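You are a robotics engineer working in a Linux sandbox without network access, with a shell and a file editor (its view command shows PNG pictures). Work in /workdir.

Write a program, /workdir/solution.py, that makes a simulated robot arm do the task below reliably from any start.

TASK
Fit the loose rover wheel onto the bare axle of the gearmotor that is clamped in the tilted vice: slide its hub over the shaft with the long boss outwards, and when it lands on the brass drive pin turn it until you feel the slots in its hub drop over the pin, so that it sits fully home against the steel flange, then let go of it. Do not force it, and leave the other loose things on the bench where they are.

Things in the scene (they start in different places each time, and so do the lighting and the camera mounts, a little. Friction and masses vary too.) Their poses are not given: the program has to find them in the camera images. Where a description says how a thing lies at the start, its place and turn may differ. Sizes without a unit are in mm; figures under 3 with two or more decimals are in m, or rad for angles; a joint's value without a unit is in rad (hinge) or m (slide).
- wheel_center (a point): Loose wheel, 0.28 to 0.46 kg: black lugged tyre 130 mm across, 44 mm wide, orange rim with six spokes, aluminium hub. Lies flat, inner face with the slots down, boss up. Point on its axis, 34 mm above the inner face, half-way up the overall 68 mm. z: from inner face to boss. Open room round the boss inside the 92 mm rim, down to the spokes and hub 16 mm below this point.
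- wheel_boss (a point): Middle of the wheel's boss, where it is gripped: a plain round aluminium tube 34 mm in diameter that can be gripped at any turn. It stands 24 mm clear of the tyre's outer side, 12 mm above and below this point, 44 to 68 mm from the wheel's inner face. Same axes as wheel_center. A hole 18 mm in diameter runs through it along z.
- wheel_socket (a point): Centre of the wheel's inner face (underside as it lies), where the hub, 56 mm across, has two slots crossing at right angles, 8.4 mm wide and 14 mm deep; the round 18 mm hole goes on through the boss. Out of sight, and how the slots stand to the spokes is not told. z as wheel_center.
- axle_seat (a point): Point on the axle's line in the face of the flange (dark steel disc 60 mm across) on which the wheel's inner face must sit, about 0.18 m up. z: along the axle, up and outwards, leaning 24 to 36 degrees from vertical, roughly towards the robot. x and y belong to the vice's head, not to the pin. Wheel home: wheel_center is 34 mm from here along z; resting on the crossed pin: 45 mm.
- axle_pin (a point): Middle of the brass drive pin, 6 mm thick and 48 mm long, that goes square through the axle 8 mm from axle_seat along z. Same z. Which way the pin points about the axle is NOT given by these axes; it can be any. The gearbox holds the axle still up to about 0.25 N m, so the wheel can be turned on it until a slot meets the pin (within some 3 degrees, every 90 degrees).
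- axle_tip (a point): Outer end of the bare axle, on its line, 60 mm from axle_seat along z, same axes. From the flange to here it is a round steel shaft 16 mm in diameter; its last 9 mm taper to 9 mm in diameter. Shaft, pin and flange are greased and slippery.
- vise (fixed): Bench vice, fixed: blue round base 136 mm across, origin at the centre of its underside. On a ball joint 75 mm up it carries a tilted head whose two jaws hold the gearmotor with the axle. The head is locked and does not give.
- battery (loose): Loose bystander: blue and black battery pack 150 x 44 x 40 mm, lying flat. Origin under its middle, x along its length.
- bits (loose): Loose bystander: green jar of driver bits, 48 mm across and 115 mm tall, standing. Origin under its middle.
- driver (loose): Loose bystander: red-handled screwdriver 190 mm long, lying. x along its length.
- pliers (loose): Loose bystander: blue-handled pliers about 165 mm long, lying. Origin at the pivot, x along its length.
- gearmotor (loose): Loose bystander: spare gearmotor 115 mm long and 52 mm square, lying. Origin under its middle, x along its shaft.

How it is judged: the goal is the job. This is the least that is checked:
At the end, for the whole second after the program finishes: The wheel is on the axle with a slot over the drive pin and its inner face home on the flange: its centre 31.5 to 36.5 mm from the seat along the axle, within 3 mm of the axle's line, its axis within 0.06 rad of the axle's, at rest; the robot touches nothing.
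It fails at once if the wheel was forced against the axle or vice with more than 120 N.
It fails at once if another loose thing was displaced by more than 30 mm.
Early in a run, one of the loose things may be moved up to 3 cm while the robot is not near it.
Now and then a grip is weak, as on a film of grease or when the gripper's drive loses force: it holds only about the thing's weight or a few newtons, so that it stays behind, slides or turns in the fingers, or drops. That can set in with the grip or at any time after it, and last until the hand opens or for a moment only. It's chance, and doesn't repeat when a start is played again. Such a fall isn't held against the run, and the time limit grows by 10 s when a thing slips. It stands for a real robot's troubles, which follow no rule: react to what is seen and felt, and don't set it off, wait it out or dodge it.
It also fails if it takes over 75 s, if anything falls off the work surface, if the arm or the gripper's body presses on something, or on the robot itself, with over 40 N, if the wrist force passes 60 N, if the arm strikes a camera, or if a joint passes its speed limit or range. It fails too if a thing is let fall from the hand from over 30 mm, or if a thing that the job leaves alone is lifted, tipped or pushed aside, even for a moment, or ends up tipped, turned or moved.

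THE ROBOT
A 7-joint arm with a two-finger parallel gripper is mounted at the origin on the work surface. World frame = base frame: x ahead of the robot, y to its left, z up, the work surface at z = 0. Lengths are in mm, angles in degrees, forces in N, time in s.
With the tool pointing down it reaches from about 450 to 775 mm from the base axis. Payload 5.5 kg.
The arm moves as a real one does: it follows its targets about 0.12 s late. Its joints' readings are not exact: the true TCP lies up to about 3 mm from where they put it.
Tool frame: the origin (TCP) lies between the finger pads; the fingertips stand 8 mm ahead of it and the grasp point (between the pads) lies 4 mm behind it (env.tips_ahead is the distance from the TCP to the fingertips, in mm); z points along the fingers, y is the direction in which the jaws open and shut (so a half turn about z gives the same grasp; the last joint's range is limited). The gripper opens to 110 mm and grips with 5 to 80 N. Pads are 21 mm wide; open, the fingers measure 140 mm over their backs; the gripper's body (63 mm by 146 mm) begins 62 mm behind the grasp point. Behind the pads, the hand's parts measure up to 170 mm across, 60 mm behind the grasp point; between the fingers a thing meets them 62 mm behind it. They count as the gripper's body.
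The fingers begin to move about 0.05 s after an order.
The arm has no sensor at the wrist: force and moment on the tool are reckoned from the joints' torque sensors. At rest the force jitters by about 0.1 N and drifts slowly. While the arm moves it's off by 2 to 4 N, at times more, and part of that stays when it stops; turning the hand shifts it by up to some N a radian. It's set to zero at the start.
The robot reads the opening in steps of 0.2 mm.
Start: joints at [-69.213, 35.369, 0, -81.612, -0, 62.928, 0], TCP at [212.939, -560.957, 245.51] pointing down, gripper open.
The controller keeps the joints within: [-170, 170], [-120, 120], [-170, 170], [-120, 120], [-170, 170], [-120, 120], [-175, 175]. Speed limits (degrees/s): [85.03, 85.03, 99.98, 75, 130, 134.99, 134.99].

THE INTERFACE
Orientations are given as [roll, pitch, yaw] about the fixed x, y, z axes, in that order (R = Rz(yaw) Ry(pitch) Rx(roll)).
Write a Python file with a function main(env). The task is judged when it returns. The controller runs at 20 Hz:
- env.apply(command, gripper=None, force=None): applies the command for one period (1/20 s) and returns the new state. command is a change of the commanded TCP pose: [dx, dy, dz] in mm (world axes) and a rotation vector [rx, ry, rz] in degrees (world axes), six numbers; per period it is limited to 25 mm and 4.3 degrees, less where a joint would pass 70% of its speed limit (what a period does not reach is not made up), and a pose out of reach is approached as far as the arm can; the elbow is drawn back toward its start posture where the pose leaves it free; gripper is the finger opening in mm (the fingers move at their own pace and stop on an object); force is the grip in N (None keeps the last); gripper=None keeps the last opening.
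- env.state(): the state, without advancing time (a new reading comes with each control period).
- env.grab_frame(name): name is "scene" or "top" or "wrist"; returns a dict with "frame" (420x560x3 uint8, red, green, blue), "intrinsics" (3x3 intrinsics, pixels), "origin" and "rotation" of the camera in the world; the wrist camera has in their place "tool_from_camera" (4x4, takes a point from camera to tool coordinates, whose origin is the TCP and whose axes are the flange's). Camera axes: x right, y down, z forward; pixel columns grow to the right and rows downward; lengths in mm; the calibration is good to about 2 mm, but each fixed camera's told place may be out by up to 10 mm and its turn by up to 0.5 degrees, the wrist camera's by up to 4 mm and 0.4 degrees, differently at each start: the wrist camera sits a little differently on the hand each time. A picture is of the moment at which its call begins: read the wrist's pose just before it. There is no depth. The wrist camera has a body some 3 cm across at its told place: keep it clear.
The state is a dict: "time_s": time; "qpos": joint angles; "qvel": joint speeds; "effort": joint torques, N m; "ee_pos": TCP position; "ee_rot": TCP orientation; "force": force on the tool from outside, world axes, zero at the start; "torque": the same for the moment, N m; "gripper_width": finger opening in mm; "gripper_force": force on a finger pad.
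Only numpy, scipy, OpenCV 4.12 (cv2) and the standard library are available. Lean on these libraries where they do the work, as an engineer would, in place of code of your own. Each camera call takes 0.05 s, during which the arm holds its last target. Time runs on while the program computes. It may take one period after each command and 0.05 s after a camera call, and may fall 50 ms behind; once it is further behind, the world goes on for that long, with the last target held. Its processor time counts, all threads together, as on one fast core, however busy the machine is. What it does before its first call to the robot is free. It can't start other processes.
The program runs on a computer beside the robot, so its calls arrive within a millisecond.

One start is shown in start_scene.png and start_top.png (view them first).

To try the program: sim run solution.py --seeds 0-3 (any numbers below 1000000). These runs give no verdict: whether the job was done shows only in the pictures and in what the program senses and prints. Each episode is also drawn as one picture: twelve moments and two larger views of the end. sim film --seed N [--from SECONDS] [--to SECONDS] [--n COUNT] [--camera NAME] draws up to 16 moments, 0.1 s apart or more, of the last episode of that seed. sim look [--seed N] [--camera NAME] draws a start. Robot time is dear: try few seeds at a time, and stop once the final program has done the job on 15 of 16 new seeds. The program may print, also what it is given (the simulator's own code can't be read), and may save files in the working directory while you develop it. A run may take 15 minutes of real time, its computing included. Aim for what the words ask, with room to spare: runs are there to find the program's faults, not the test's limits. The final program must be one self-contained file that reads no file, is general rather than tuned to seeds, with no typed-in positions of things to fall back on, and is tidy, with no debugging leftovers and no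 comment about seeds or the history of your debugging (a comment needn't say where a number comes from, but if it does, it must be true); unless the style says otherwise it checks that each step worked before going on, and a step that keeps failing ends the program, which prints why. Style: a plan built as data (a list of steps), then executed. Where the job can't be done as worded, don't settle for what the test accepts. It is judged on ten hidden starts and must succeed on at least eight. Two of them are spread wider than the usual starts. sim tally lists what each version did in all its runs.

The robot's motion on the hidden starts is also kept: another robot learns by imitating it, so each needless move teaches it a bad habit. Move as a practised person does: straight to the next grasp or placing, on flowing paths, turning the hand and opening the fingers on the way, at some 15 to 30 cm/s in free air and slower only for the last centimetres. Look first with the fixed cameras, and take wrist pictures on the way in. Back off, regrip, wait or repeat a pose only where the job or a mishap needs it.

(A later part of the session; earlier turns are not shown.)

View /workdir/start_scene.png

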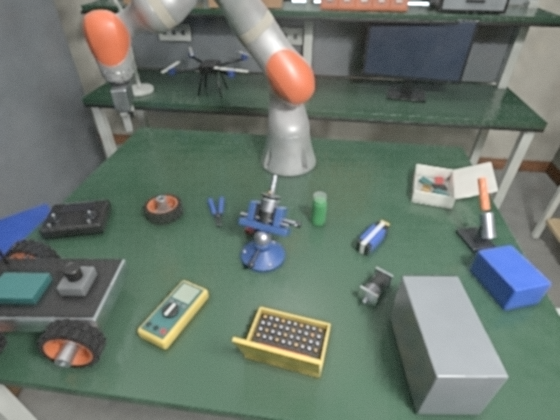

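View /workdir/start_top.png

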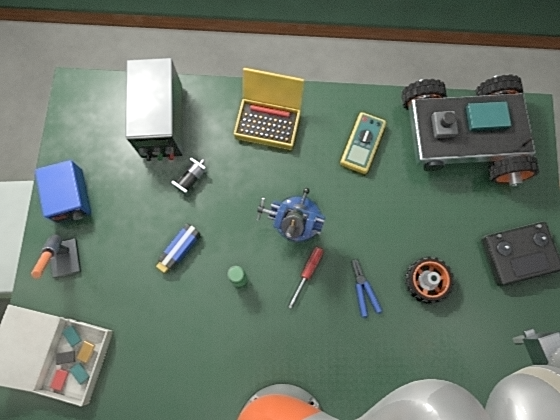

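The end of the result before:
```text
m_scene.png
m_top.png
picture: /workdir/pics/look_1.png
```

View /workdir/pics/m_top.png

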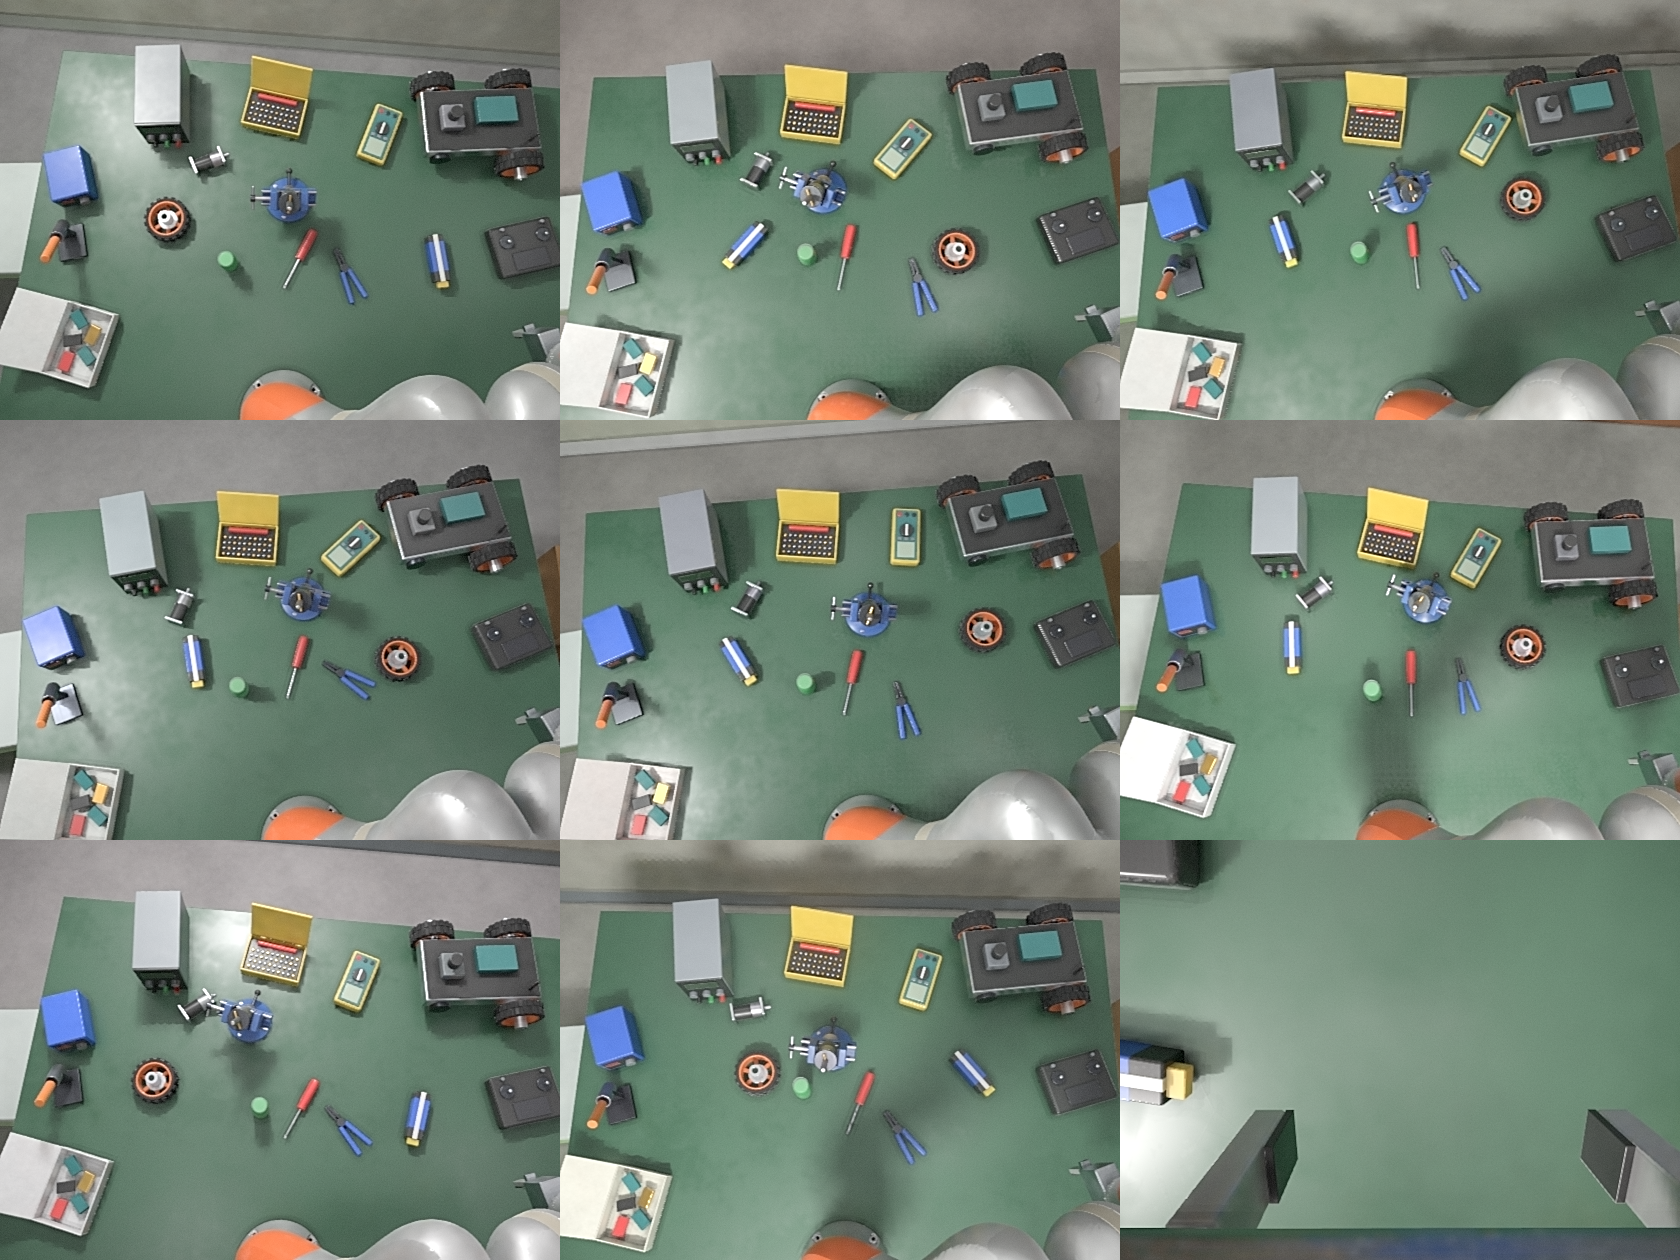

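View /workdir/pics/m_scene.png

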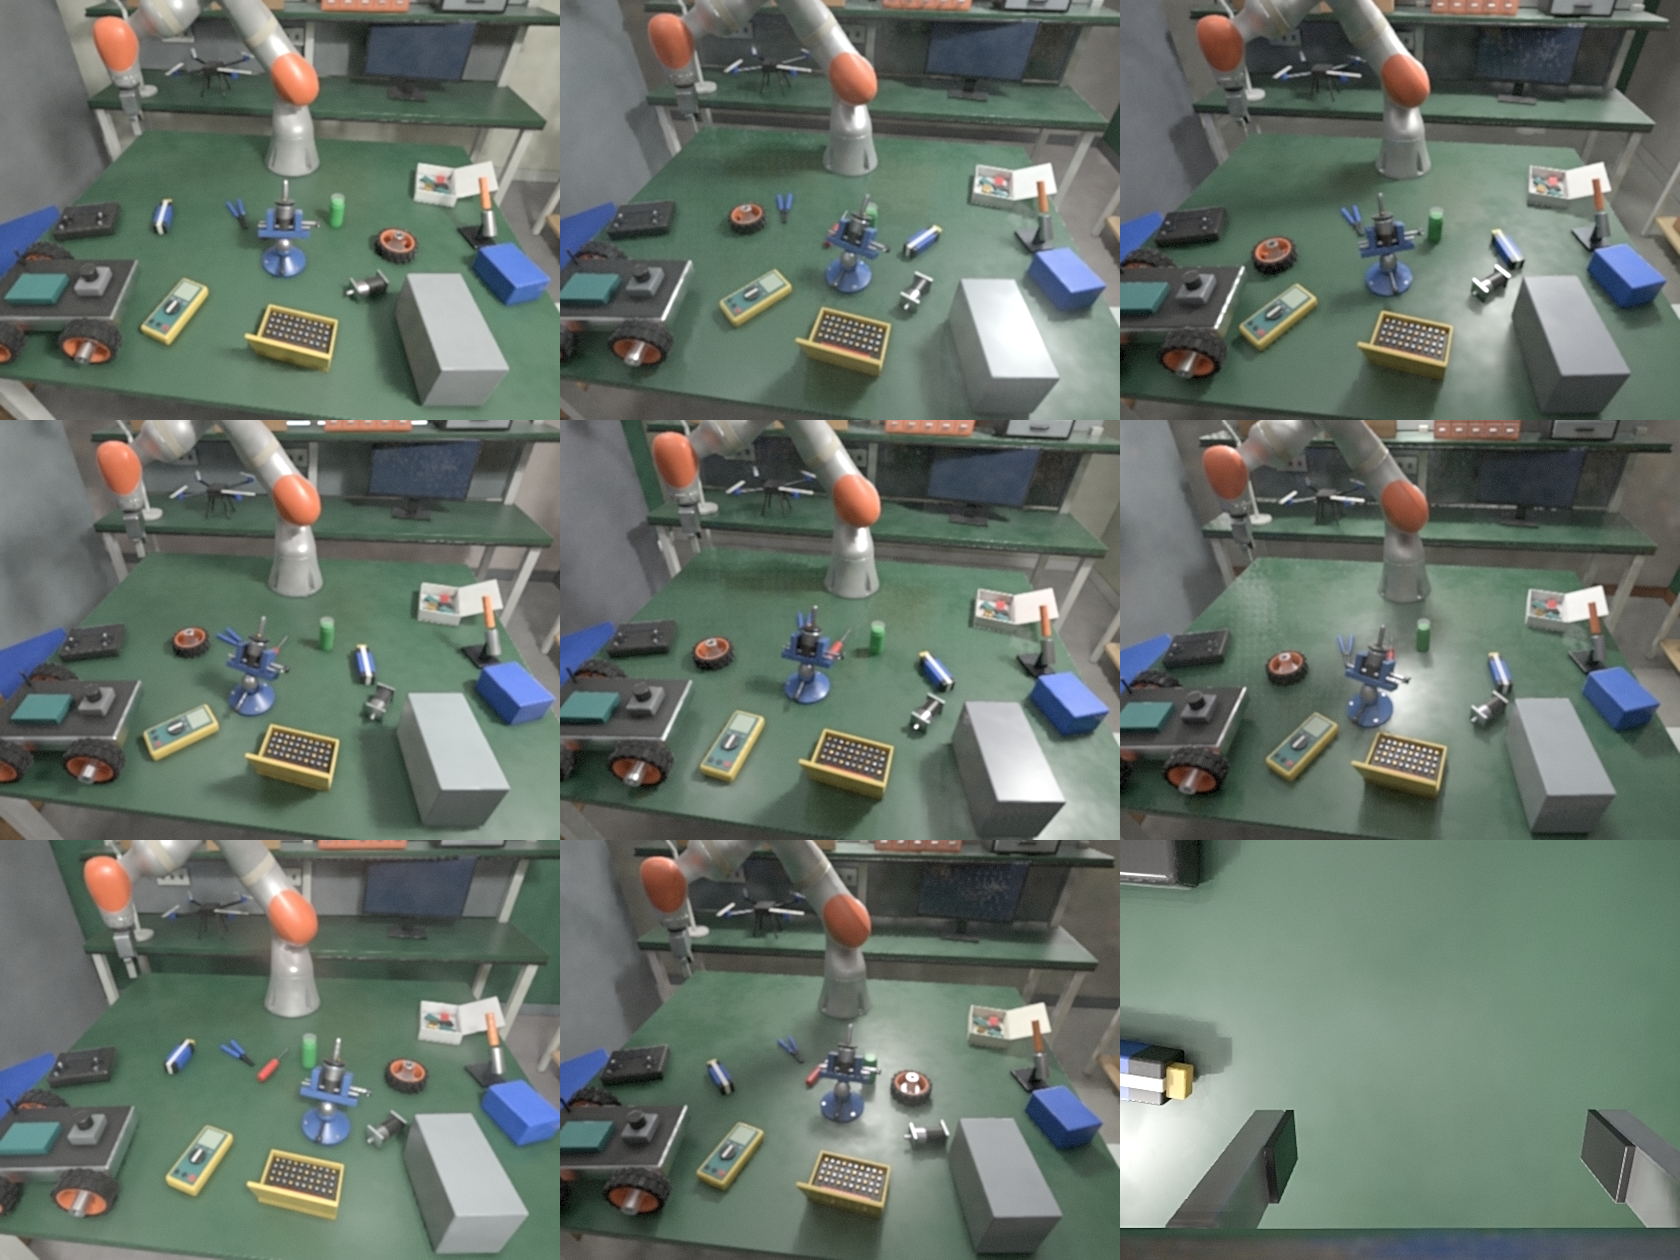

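```bash
cd /workdir; cat > dev/m2.py <<'E'
import pickle,glob,cv2,numpy as np
from scipy.spatial.transform import Rotation as Rot
D=[pickle.load(open(f,'rb')) for f in sorted(glob.glob('data/start_*.pkl'))]
top=[(288,200),(260,190),(285,190),(302,178),(308,192),(305,180),(248,180),(268,210)]
sc=[(284,230),(292,240),(266,245),(254,245),(250,235),(254,255),(328,250),(286,235)]
rows=[]
for n,L in(('top',top),('scene',sc)):
    ims=[cv2.resize(d[n]['frame'][v-55:v+55,u-50:u+50],None,fx=4,fy=4,interpolation=cv2.INTER_CUBIC) for d,(u,v) in zip(D,L)]
    rows+= [np.hstack(ims[:4]),np.hstack(ims[4:])]
cv2.imwrite('pics/z.png',np.vstack(rows)[:,:,::-1])
for d,(u,v) in zip(D,top):
    c=d['top'];R=Rot.from_euler('xyz',c['rotation'],degrees=True).as_matrix();r=R@np.linalg.inv(c['intrinsics'])@[u,v,1];o=np.array(c['origin']);print(o+r*(30-o[2])/r[2])
E
python3 dev/m2.py
```

View /workdir/pics/z.png

View /workdir/pics/look_1.png

```text
[605.5714894   27.85792561  30.        ]
[660.10176522  79.79179188  30.        ]
[651.61722849  27.37220588  30.        ]
[699.55983704 -51.71319475  30.        ]
[633.53822224 -64.43864345  30.        ]
[690.09214727 -21.54056141  30.        ]
[676.49461335 155.54149451  30.        ]
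[596.89931978  56.16983433  30.        ]
```

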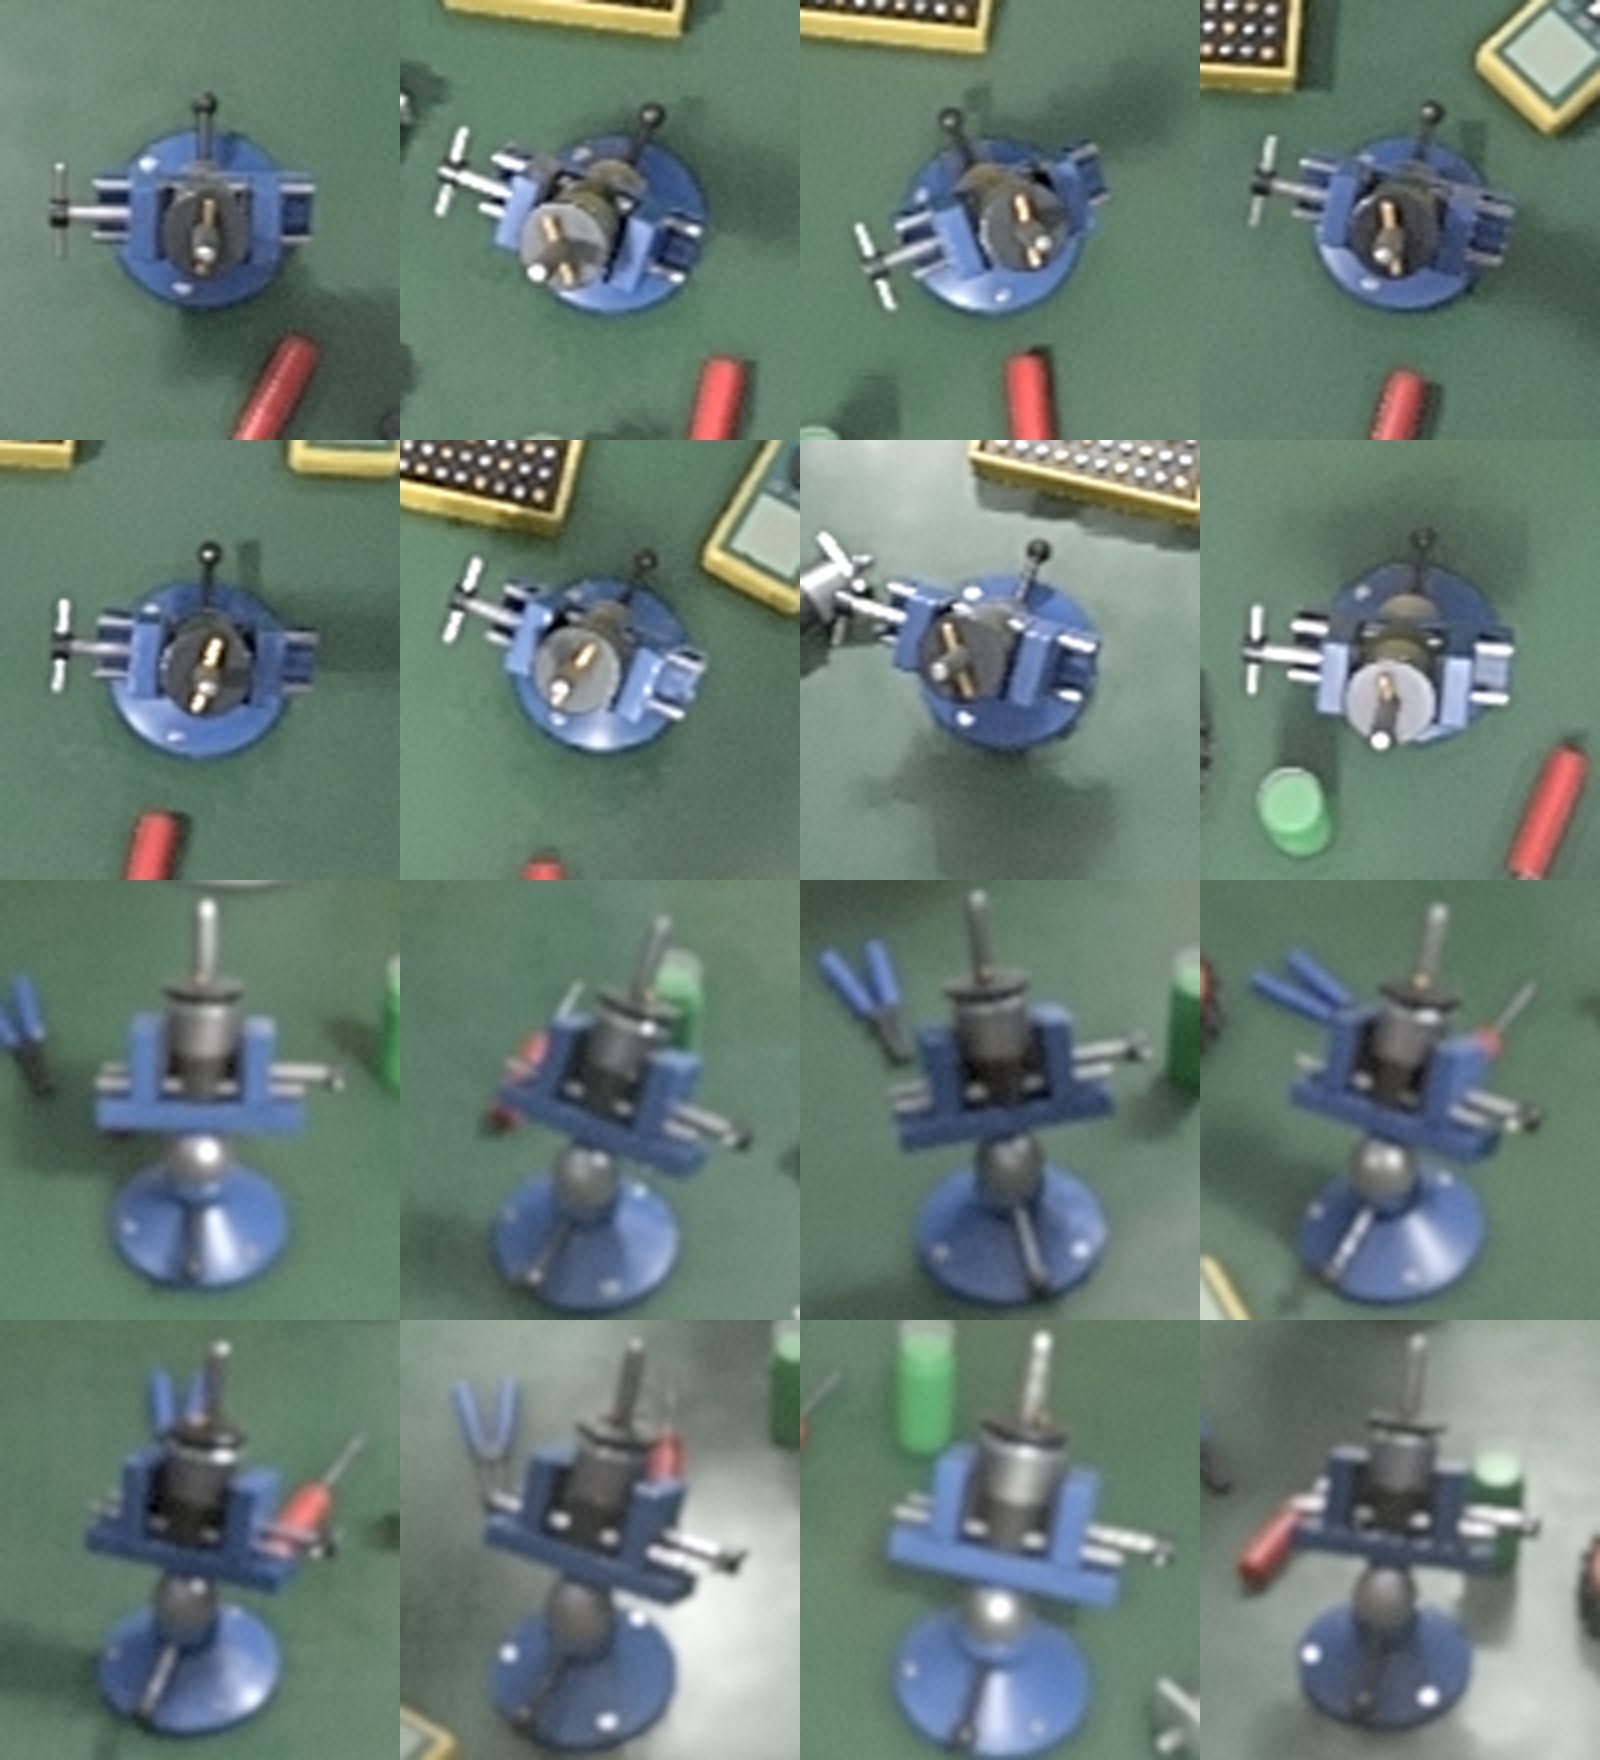

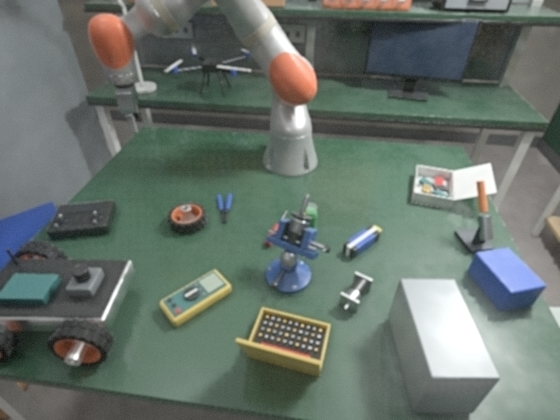

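```bash
cd /workdir; cat > dev/cap2.py <<'E'
import numpy as np, pickle, time, cv2
from scipy.spatial.transform import Rotation as Rot
def eul(e): return Rot.from_euler('xyz',e,degrees=True)
def rect(c,z,x0=350,x1=850,y0=-550,y1=550,st=2):
    X,Y=np.meshgrid(np.arange(x0,x1,st),np.arange(y0,y1,st),indexing='ij')
    P=np.stack([X,Y,X*0+z],-1)-np.array(c['origin'])
    p=P@eul(c['rotation']).as_matrix()@np.array(c['intrinsics']).T
    return cv2.remap(c['frame'],(p[...,0]/p[...,2]).astype('f4'),(p[...,1]/p[...,2]).astype('f4'),1).astype('f4'),X,Y
def ring(a,b,st=2):
    g=np.arange(-80,81,st);r=np.hypot(*np.meshgrid(g,g));k=((r>=a)&(r<=b)).astype('f4');return k/k.sum()
def main(env):
    s=env.state(); log=[]; shots=[]
    d={n:env.grab_frame(n) for n in ('scene','top')}
    im,X,Y=rect(d['top'],42); o=np.clip((im[...,0]-np.maximum(im[...,1],im[...,2]))/(im.sum(-1)+30),0,.2)
    sc=cv2.filter2D(o,-1,ring(38,47)-ring(52,64)); i=np.unravel_index(sc.argmax(),sc.shape); W=np.array([X[i],Y[i],56.])
    im,X,Y=rect(d['scene'],10); b=((im[...,2]-np.maximum(im[...,1],im[...,0]))/(im.sum(-1)+30)>.05).astype('f4')
    sc=cv2.filter2D(b,-1,ring(40,66)-ring(72,80))*(abs(Y)<280); i=np.unravel_index(sc.argmax(),sc.shape); V=np.array([X[i],Y[i],75.])
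    print(W,V)
    C=[s['ee_pos'].copy(),eul(s['ee_rot'])]
    def go(p,R,v=200,g=None,f=None,hold=8):
        p0,R0=C; rv=(R*R0.inv()).as_rotvec()
        n=int(max(np.linalg.norm(p-p0)/v,np.degrees(np.linalg.norm(rv))/40)*1.5*20)+2
        for k in range(1,n+1+hold):
            u=min(k/n,1);u=u*u*(3-2*u)
            pn=p0+(p-p0)*u;Rn=Rot.from_rotvec(rv*u)*R0
            s=env.apply(np.r_[pn-C[0],(Rn*C[1].inv()).as_rotvec(degrees=True)],g,f);C[:]=pn,Rn
            log.append((pn,Rn.as_matrix(),s))
        s=env.state(); print(round(s['time_s'],1),np.round(s['ee_pos']-p,2),np.round(s['qpos']),np.round(s['force'],1),np.round(s['torque'],2),s['gripper_width'],s['gripper_force'])
    def shot():
        s=env.state();shots.append((s,env.grab_frame('wrist')))
    def tool(tilt,az,spin=0): return Rot.from_euler('z',az,degrees=True)*Rot.from_euler('y',-tilt,degrees=True)*eul([180,0,180+spin])
    tip=V+[-85,0,160]
    for off,t,sp in(((0,-150,90),0,0),((0,-90,70),10,0),((30,0,70),0,0),((-10,0,60),20,0),((0,90,70),10,0),((0,150,90),0,0)):
        go(tip+off,tool(t,0,sp));shot()
    az=np.degrees(np.arctan2(W[1],W[0]))
    go(np.r_[W[:2],300],tool(0,az),g=70);shot()
    go(W+[0,0,120],tool(0,az));shot()
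    go(W+[0,0,50],tool(0,az));shot()
    d['shots']=shots;d['log']=log;d['W']=W;d['V']=V
    pickle.dump(d,open('/workdir/data/v_%d_%d.pkl'%(V[0],V[1]),'wb'))
E
sim run dev/cap2.py --seeds 0-3; cat > dev/m3.py <<'E'
import pickle,glob,cv2,numpy as np
for k,f in enumerate(sorted(glob.glob('data/v_*.pkl'))):
    d=pickle.load(open(f,'rb'));ims=[s[1]['frame'] for s in d['shots']]
    cv2.imwrite(f'pics/v{k}.png',np.vstack([np.hstack(ims[i:i+3]) for i in (0,3,6)])[:,:,::-1])
E
python3 dev/m3.py
```

View /workdir/pics/v0.png

View /workdir/pics/v2.png

```text
seed 0: ran (19.25 s)
  peaks (forces smoothed over 0.04 s; joint_speed as a share of its limit): {'wrist_N': 2.01, 'joint_speed': 0.6}
  printed:
    [ 470. -304.   56.] [646.  72.  75.]
    5.1 [-0.    0.01 -0.01] [-16.  27.  11. -83.  -5.  71.  -4.] [-9.  -3.6 -1. ] [-0.55  1.52 -0.37] 110.594 0.0
    6.1 [-0.01  0.01  0.  ] [ -9.  22.   9. -94.  -4.  54.   1.] [-7.5 -2.7 -1.8] [-0.38  1.57 -0.38] 110.594 0.0
    7.3 [-0.01  0.   -0.01] [  3.  32.   7. -79.  -4.  70.  10.] [-8.5 -2.9 -0.8] [-0.49  1.45 -0.37] 110.594 0.0
    8.7 [-0.01 -0.    0.  ] [   6.   17.    3. -105.   -6.   39.   13.] [-7.5 -3.6 -1.6] [-0.5   1.81 -0.51] 110.594 0.0
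    9.8 [ 0.01 -0.   -0.  ] [ 15.  25.   3. -90.  -5.  56.  21.] [-7.9 -4.7 -1.4] [-0.72  1.65 -0.45] 110.594 0.0
    10.8 [ 0.   -0.01 -0.01] [ 19.  32.   4. -75.  -2.  73.  23.] [-8.  -3.4  0. ] [-0.59  1.36 -0.33] 110.594 0.0
    15.4 [-0.01 -0.    0.  ] [-28.  27.  -7. -86.   4.  67.  -3.] [-5.7 -0.1 -0.1] [-0.02  0.95 -0.18] 69.938 0.0
    16.9 [-0.    0.01  0.01] [-30.  36.  -4. -93.   3.  52.  -2.] [-4.6  0.7 -0.7] [ 0.13  0.74 -0.16] 69.938 0.0
    17.9 [-0.01  0.01 -0.  ] [-31.  42.  -2. -94.   2.  44.  -2.] [-6.5  0.2 -1.7] [ 0.09  1.03 -0.21] 69.938 0.0
seed 1: ran (18.75 s)
  peaks (forces smoothed over 0.04 s; joint_speed as a share of its limit): {'wrist_N': 2.0, 'joint_speed': 0.63}
  printed:
    [ 612. -320.   56.] [678.  20.  75.]
    5.0 [0.   0.   0.01] [-19.  33.  10. -74.  -6.  73.  -9.] [ 1.4  5.2 -0.2] [ 0.13 -0.05 -0.47] 110.594 0.0
    6.0 [-0.   -0.01  0.01] [-13.  26.   8. -88.  -3.  56.  -5.] [0.4 5.2 1.2] [ 0.23  0.33 -0.4 ] 110.594 0.0
    7.2 [-0.   -0.01 -0.  ] [ -2.  35.   6. -73.  -4.  72.   4.] [3.2 5.6 0.1] [ 0.15 -0.09 -0.54] 110.594 0.0
    8.5 [-0.   -0.01  0.01] [  -0.   20.    3. -100.   -3.   40.    5.] [1.4 6.3 2.2] [ 0.39  0.6  -0.44] 110.594 0.0
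    9.7 [ 0.01 -0.    0.  ] [  9.  27.   3. -87.  -4.  57.  14.] [1.6 5.3 0.8] [ 0.23  0.26 -0.44] 110.594 0.0
    10.7 [-0.   -0.   -0.01] [ 14.  34.   3. -72.  -2.  74.  17.] [3.  6.1 0.5] [ 0.18 -0.06 -0.56] 110.594 0.0
    14.9 [-0.   -0.01  0.  ] [-26.  45.  -4. -56.   3.  79.  -1.] [ 2.2  5.2 -0.6] [ 0.1  -0.1  -0.43] 69.938 0.0
    16.4 [-0.01 -0.    0.  ] [-27.  51.  -2. -64.   2.  65.  -1.] [1.2 2.6 1.3] [ 0.14  0.04 -0.23] 69.938 0.0
    17.4 [-0.01 -0.    0.01] [-27.  57.  -1. -65.   1.  58.  -1.] [2.1 4.7 1.1] [ 0.17  0.   -0.4 ] 69.938 0.0
seed 2: ran (18.15 s)
  peaks (forces smoothed over 0.04 s; joint_speed as a share of its limit): {'wrist_N': 1.98, 'joint_speed': 0.66}
  printed:
    [ 492. -316.   56.] [700. -44.  75.]
    4.7 [-0.01 -0.    0.  ] [-23.  38.   9. -66.  -6.  77. -14.] [1.5 1.7 1.3] [ 0.05  0.04 -0.11] 110.594 0.0
    5.7 [-0.01 -0.01  0.01] [-19.  30.   8. -81.  -2.  59. -11.] [-1.3  1.2  1.2] [0.03 0.2  0.1 ] 110.594 0.0
    7.0 [-0.01 -0.01 -0.  ] [ -7.  39.   5. -67.  -3.  74.  -2.] [ 0.2  1.1 -0.7] [-0.08  0.01 -0.01] 110.594 0.0
    8.2 [-0.   -0.01  0.01] [ -8.  23.   4. -96.  -0.  41.  -5.] [0.2 0.9 0.9] [ 0.04  0.52 -0.03] 110.594 0.0
    9.4 [-0.   -0.01 -0.01] [  3.  28.   3. -84.  -3.  58.   6.] [-0.9 -0.3 -0.5] [0.   0.22 0.06] 110.594 0.0
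    10.4 [-0.01 -0.02 -0.01] [  8.  35.   3. -71.  -2.  75.  11.] [ 0.2  0.2 -1.4] [-0.09  0.01 -0.01] 110.594 0.0
    14.3 [-0.01 -0.01 -0.  ] [-29.  31.  -6. -81.   3.  69.  -2.] [ 1.1  1.2 -1. ] [-0.12  0.09 -0.  ] 69.938 0.0
    15.8 [-0.01 -0.    0.01] [-30.  39.  -3. -88.   3.  54.  -2.] [0.  1.3 2.1] [ 0.08 -0.09  0.05] 69.938 0.0
    16.8 [-0.01  0.    0.  ] [-31.  45.  -2. -89.   2.  46.  -1.] [0.6 0.5 0.6] [0.   0.01 0.  ] 69.938 0.0
seed 3: ran (16.35 s)
  peaks (forces smoothed over 0.04 s; joint_speed as a share of its limit): {'wrist_N': 2.0, 'joint_speed': 0.58}
  printed:
    [520. 378.  56.] [624.  38.  75.]
    4.8 [-0.01 -0.01 -0.  ] [-20.  25.  11. -86.  -5.  70.  -8.] [-3.8 -1.4 -0.6] [-0.08  0.2   0.08] 110.594 0.0
    5.8 [-0.   -0.01  0.01] [-14.  19.  10. -98.  -3.  53.  -3.] [-0.4 -0.9 -1.5] [-0.08  0.23  0.04] 110.594 0.0
    7.0 [-0.01 -0.01 -0.01] [ -1.  28.   7. -84.  -4.  68.   7.] [-2.8 -0.9 -1.2] [-0.07  0.13  0.06] 110.594 0.0
    8.3 [-0.    0.    0.01] [   1.   14.    4. -109.   -5.   38.    8.] [-1.5 -0.9 -1.7] [-0.08  0.59  0.02] 110.594 0.0
    9.6 [ 0.   -0.   -0.01] [ 11.  21.   4. -95.  -5.  54.  18.] [-3.1 -0.9 -1.6] [-0.07  0.4   0.04] 110.594 0.0
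    10.6 [ 0.   -0.01 -0.  ] [ 16.  27.   5. -82.  -2.  71.  21.] [-2.7 -1.6 -2.5] [-0.11  0.08  0.1 ] 110.594 0.0
    12.5 [-0. -0. -0.] [ 31.  38.   8. -68.  -5.  73.   3.] [-2.1 -1.8 -1.6] [-0.08  0.06  0.03] 69.938 0.0
    13.9 [-0.01 -0.    0.  ] [ 33.  45.   4. -75.  -4.  59.   2.] [-2.1 -0.5 -0.9] [-0.01  0.09 -0.02] 69.938 0.0
    15.0 [-0.   -0.    0.01] [ 34.  51.   3. -77.  -3.  52.   2.] [-3.7 -0.7 -1.6] [-0.    0.17 -0.03] 69.938 0.0
seed 0 drawn, picture: /workdir/pics/film_12_0.png
seed 1 drawn, picture: /workdir/pics/film_12_1.png
seed 2 drawn, picture: /workdir/pics/film_12_2.png
seed 3 drawn, picture: /workdir/pics/film_12_3.png
4 run
```

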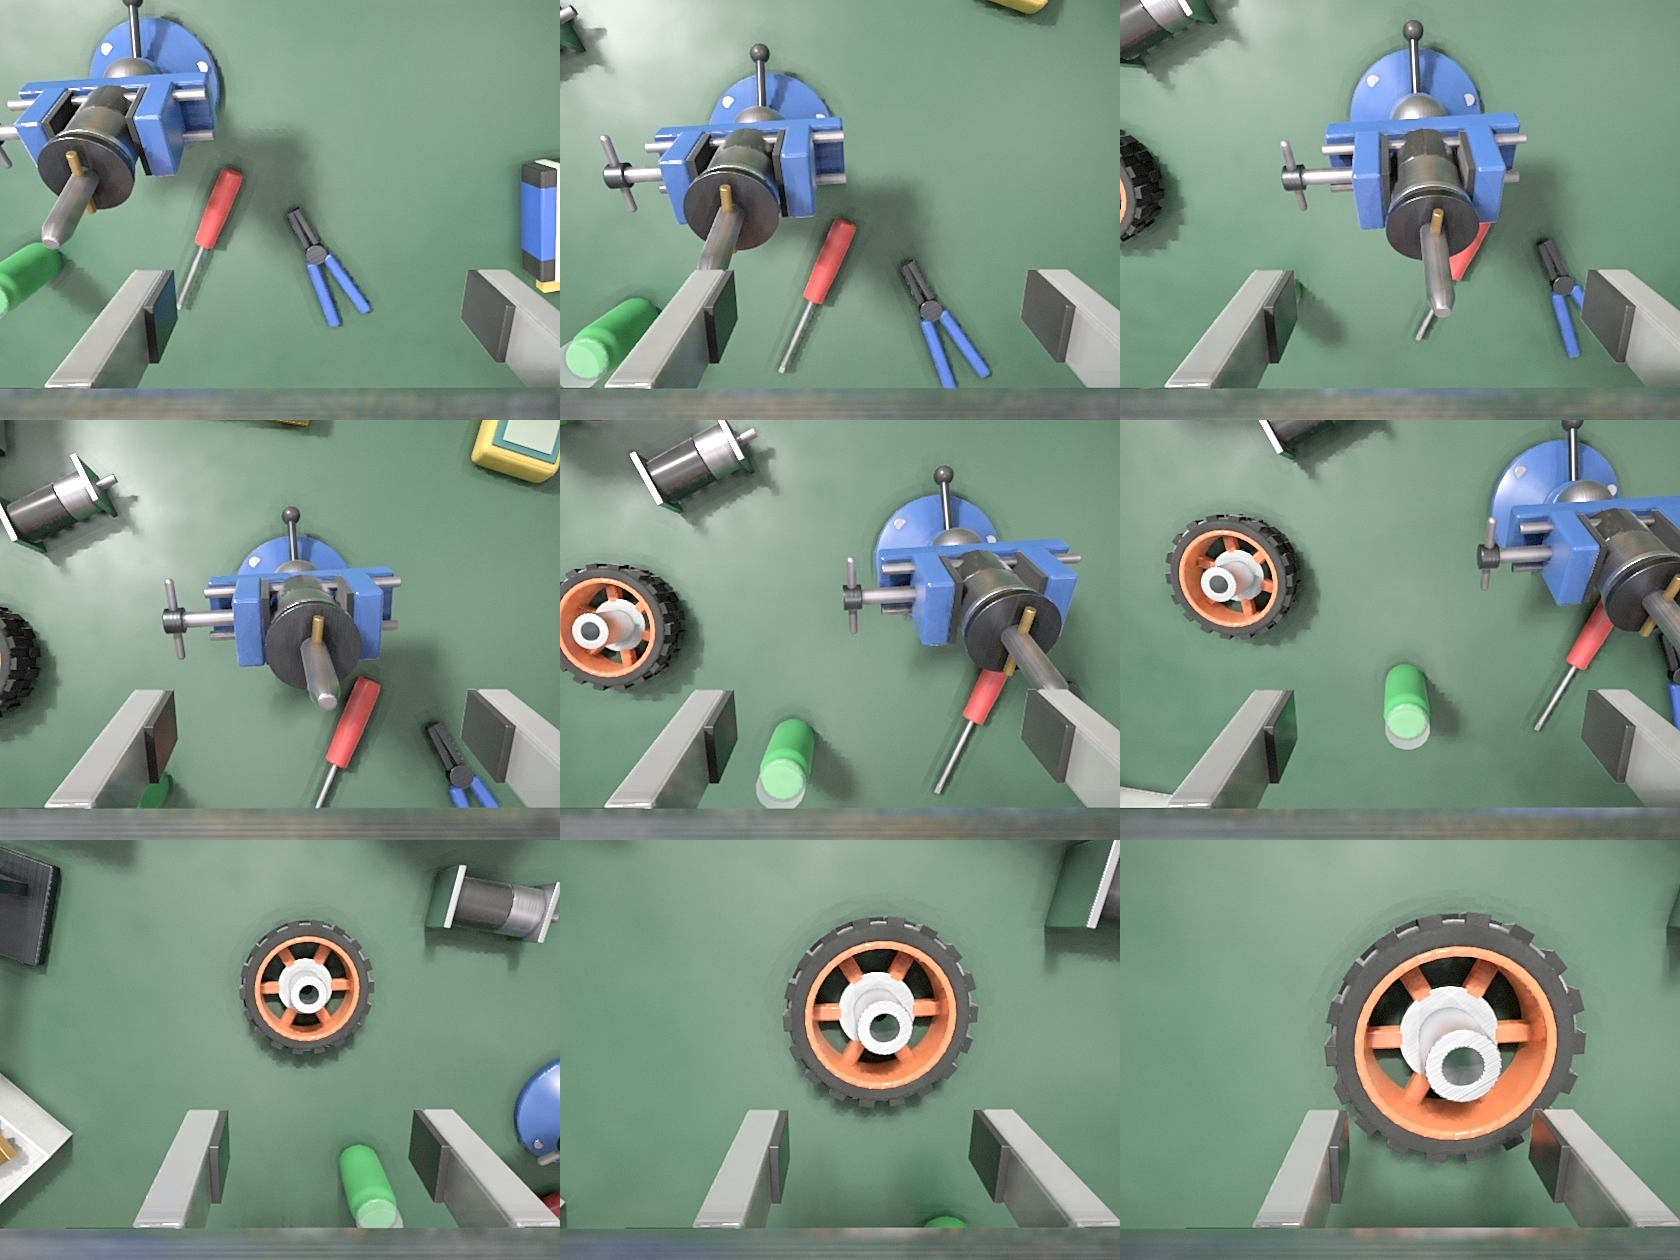

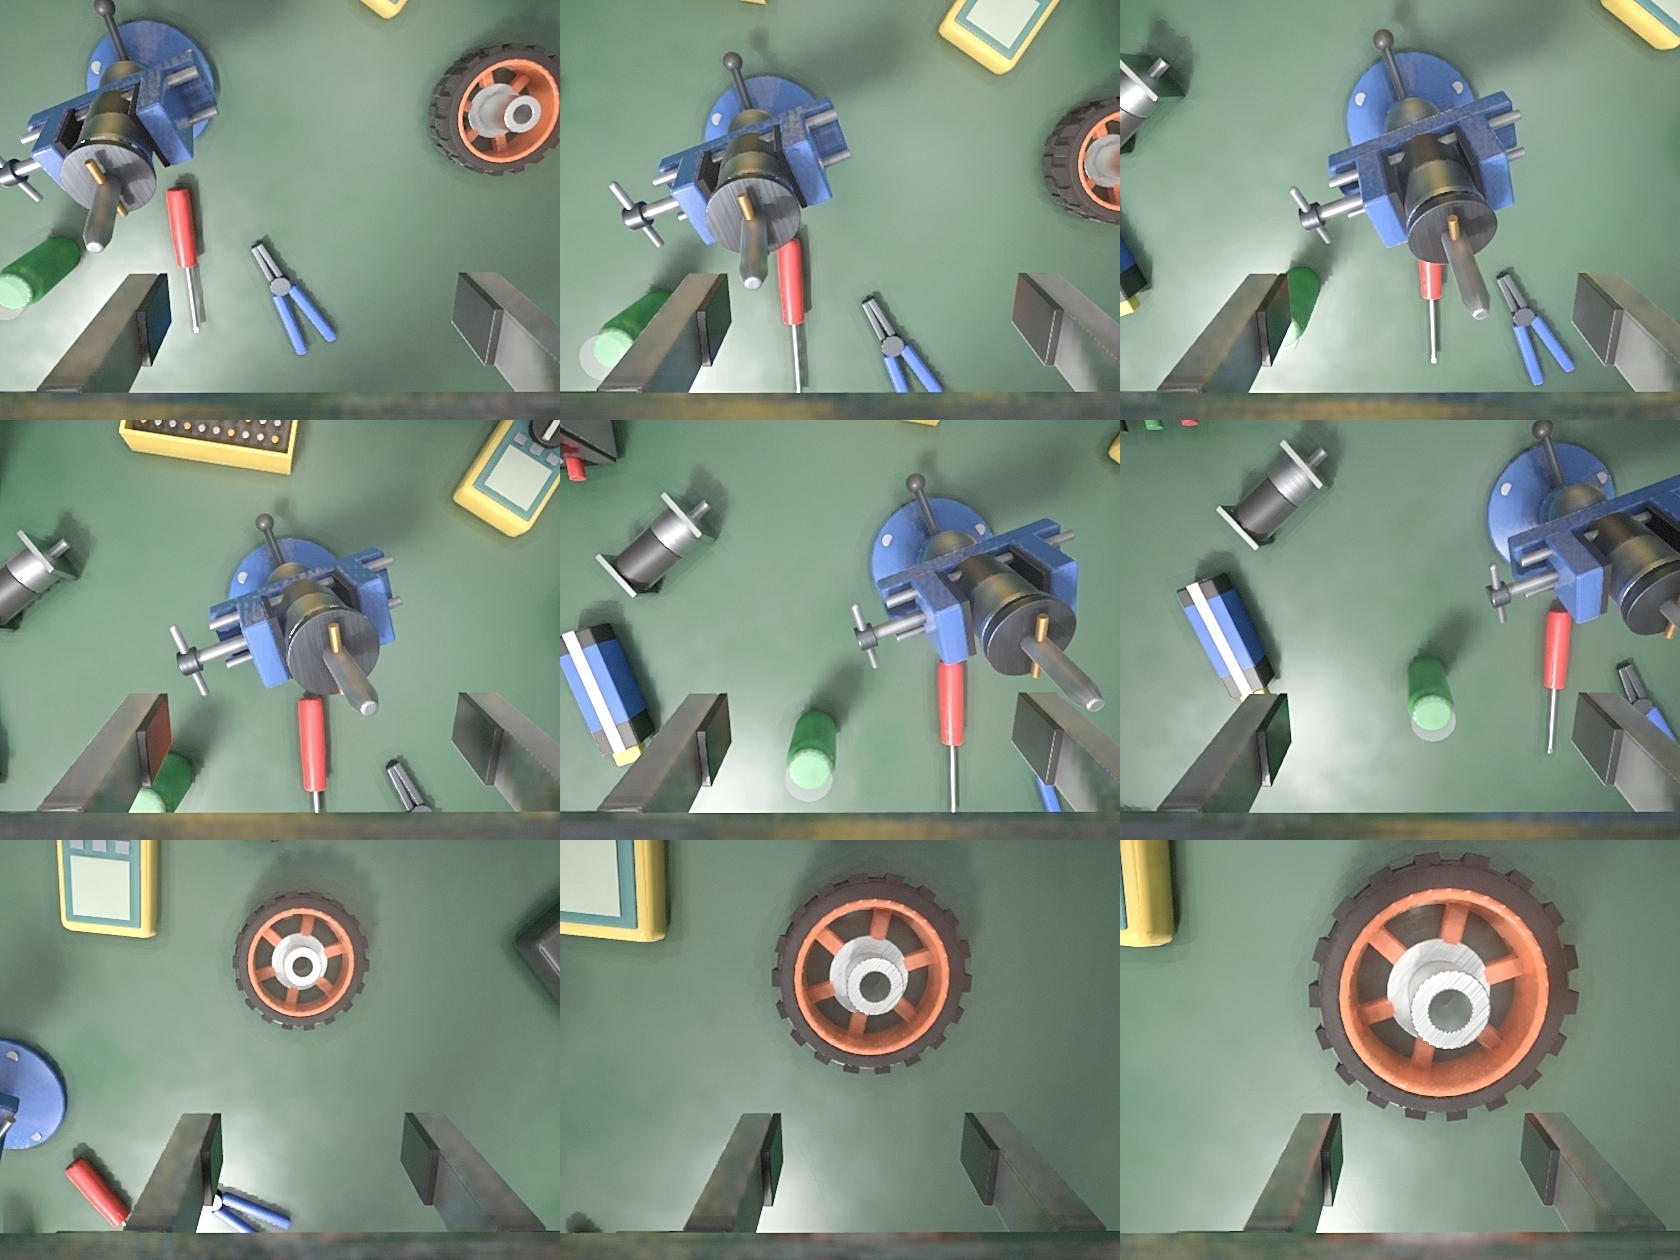

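```bash
cd /workdir; ls data; cat > dev/lib.py <<'E'
import pickle,glob,cv2,numpy as np
from scipy.spatial.transform import Rotation as Rot
def eul(e): return Rot.from_euler('xyz',e,degrees=True).as_matrix()
def wcam(s,f):
    T=np.array(f['tool_from_camera']);R=eul(s['ee_rot']);return dict(im=f['frame'],K=np.array(f['intrinsics']),R=R@T[:3,:3],o=s['ee_pos']+R@T[:3,3])
def fcam(f): return dict(im=f['frame'],K=np.array(f['intrinsics']),R=eul(f['rotation']),o=np.array(f['origin']))
def proj(c,P):
    p=(np.asarray(P)-c['o'])@c['R']@c['K'].T;return p[...,:2]/p[...,2:]
def tri(cs,uv):
    A=np.zeros((3,3));b=np.zeros(3)
    for c,u in zip(cs,uv):
        r=c['R']@np.linalg.inv(c['K'])@np.r_[u,1];r/=np.linalg.norm(r);M=np.eye(3)-np.outer(r,r);A+=M;b+=M@c['o']
    return np.linalg.solve(A,b)
DS=[pickle.load(open(f,'rb')) for f in sorted(glob.glob('/workdir/data/v_*.pkl'))]
E
cat > dev/z.py <<'E'
from lib import *
d=DS[0];o=[]
for k,(u,v) in ((0,(0,0)),(2,(130,10)),(3,(140,50)),(4,(260,40))):
    im=np.zeros((320,300,3),'u1');c=d['shots'][k][1]['frame'][v:v+320,u:u+300];im[:c.shape[0],:c.shape[1]]=c
    o.append(cv2.resize(im,None,fx=3,fy=3,interpolation=cv2.INTER_CUBIC))
cv2.imwrite('../pics/z.png',np.vstack([np.hstack(o[:2]),np.hstack(o[2:])])[:,:,::-1])
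E
cd dev; python3 z.py
```

View /workdir/pics/z.png

```text
start_1799216319929440864.pkl
start_1799216319945006007.pkl
start_1799216319998959625.pkl
start_1799216320010435975.pkl
start_1799216332159076476.pkl
start_1799216332542976313.pkl
start_1799216332553531343.pkl
start_1799216332758430143.pkl
v_624_38.pkl
v_646_72.pkl
v_678_20.pkl
v_700_-44.pkl
```

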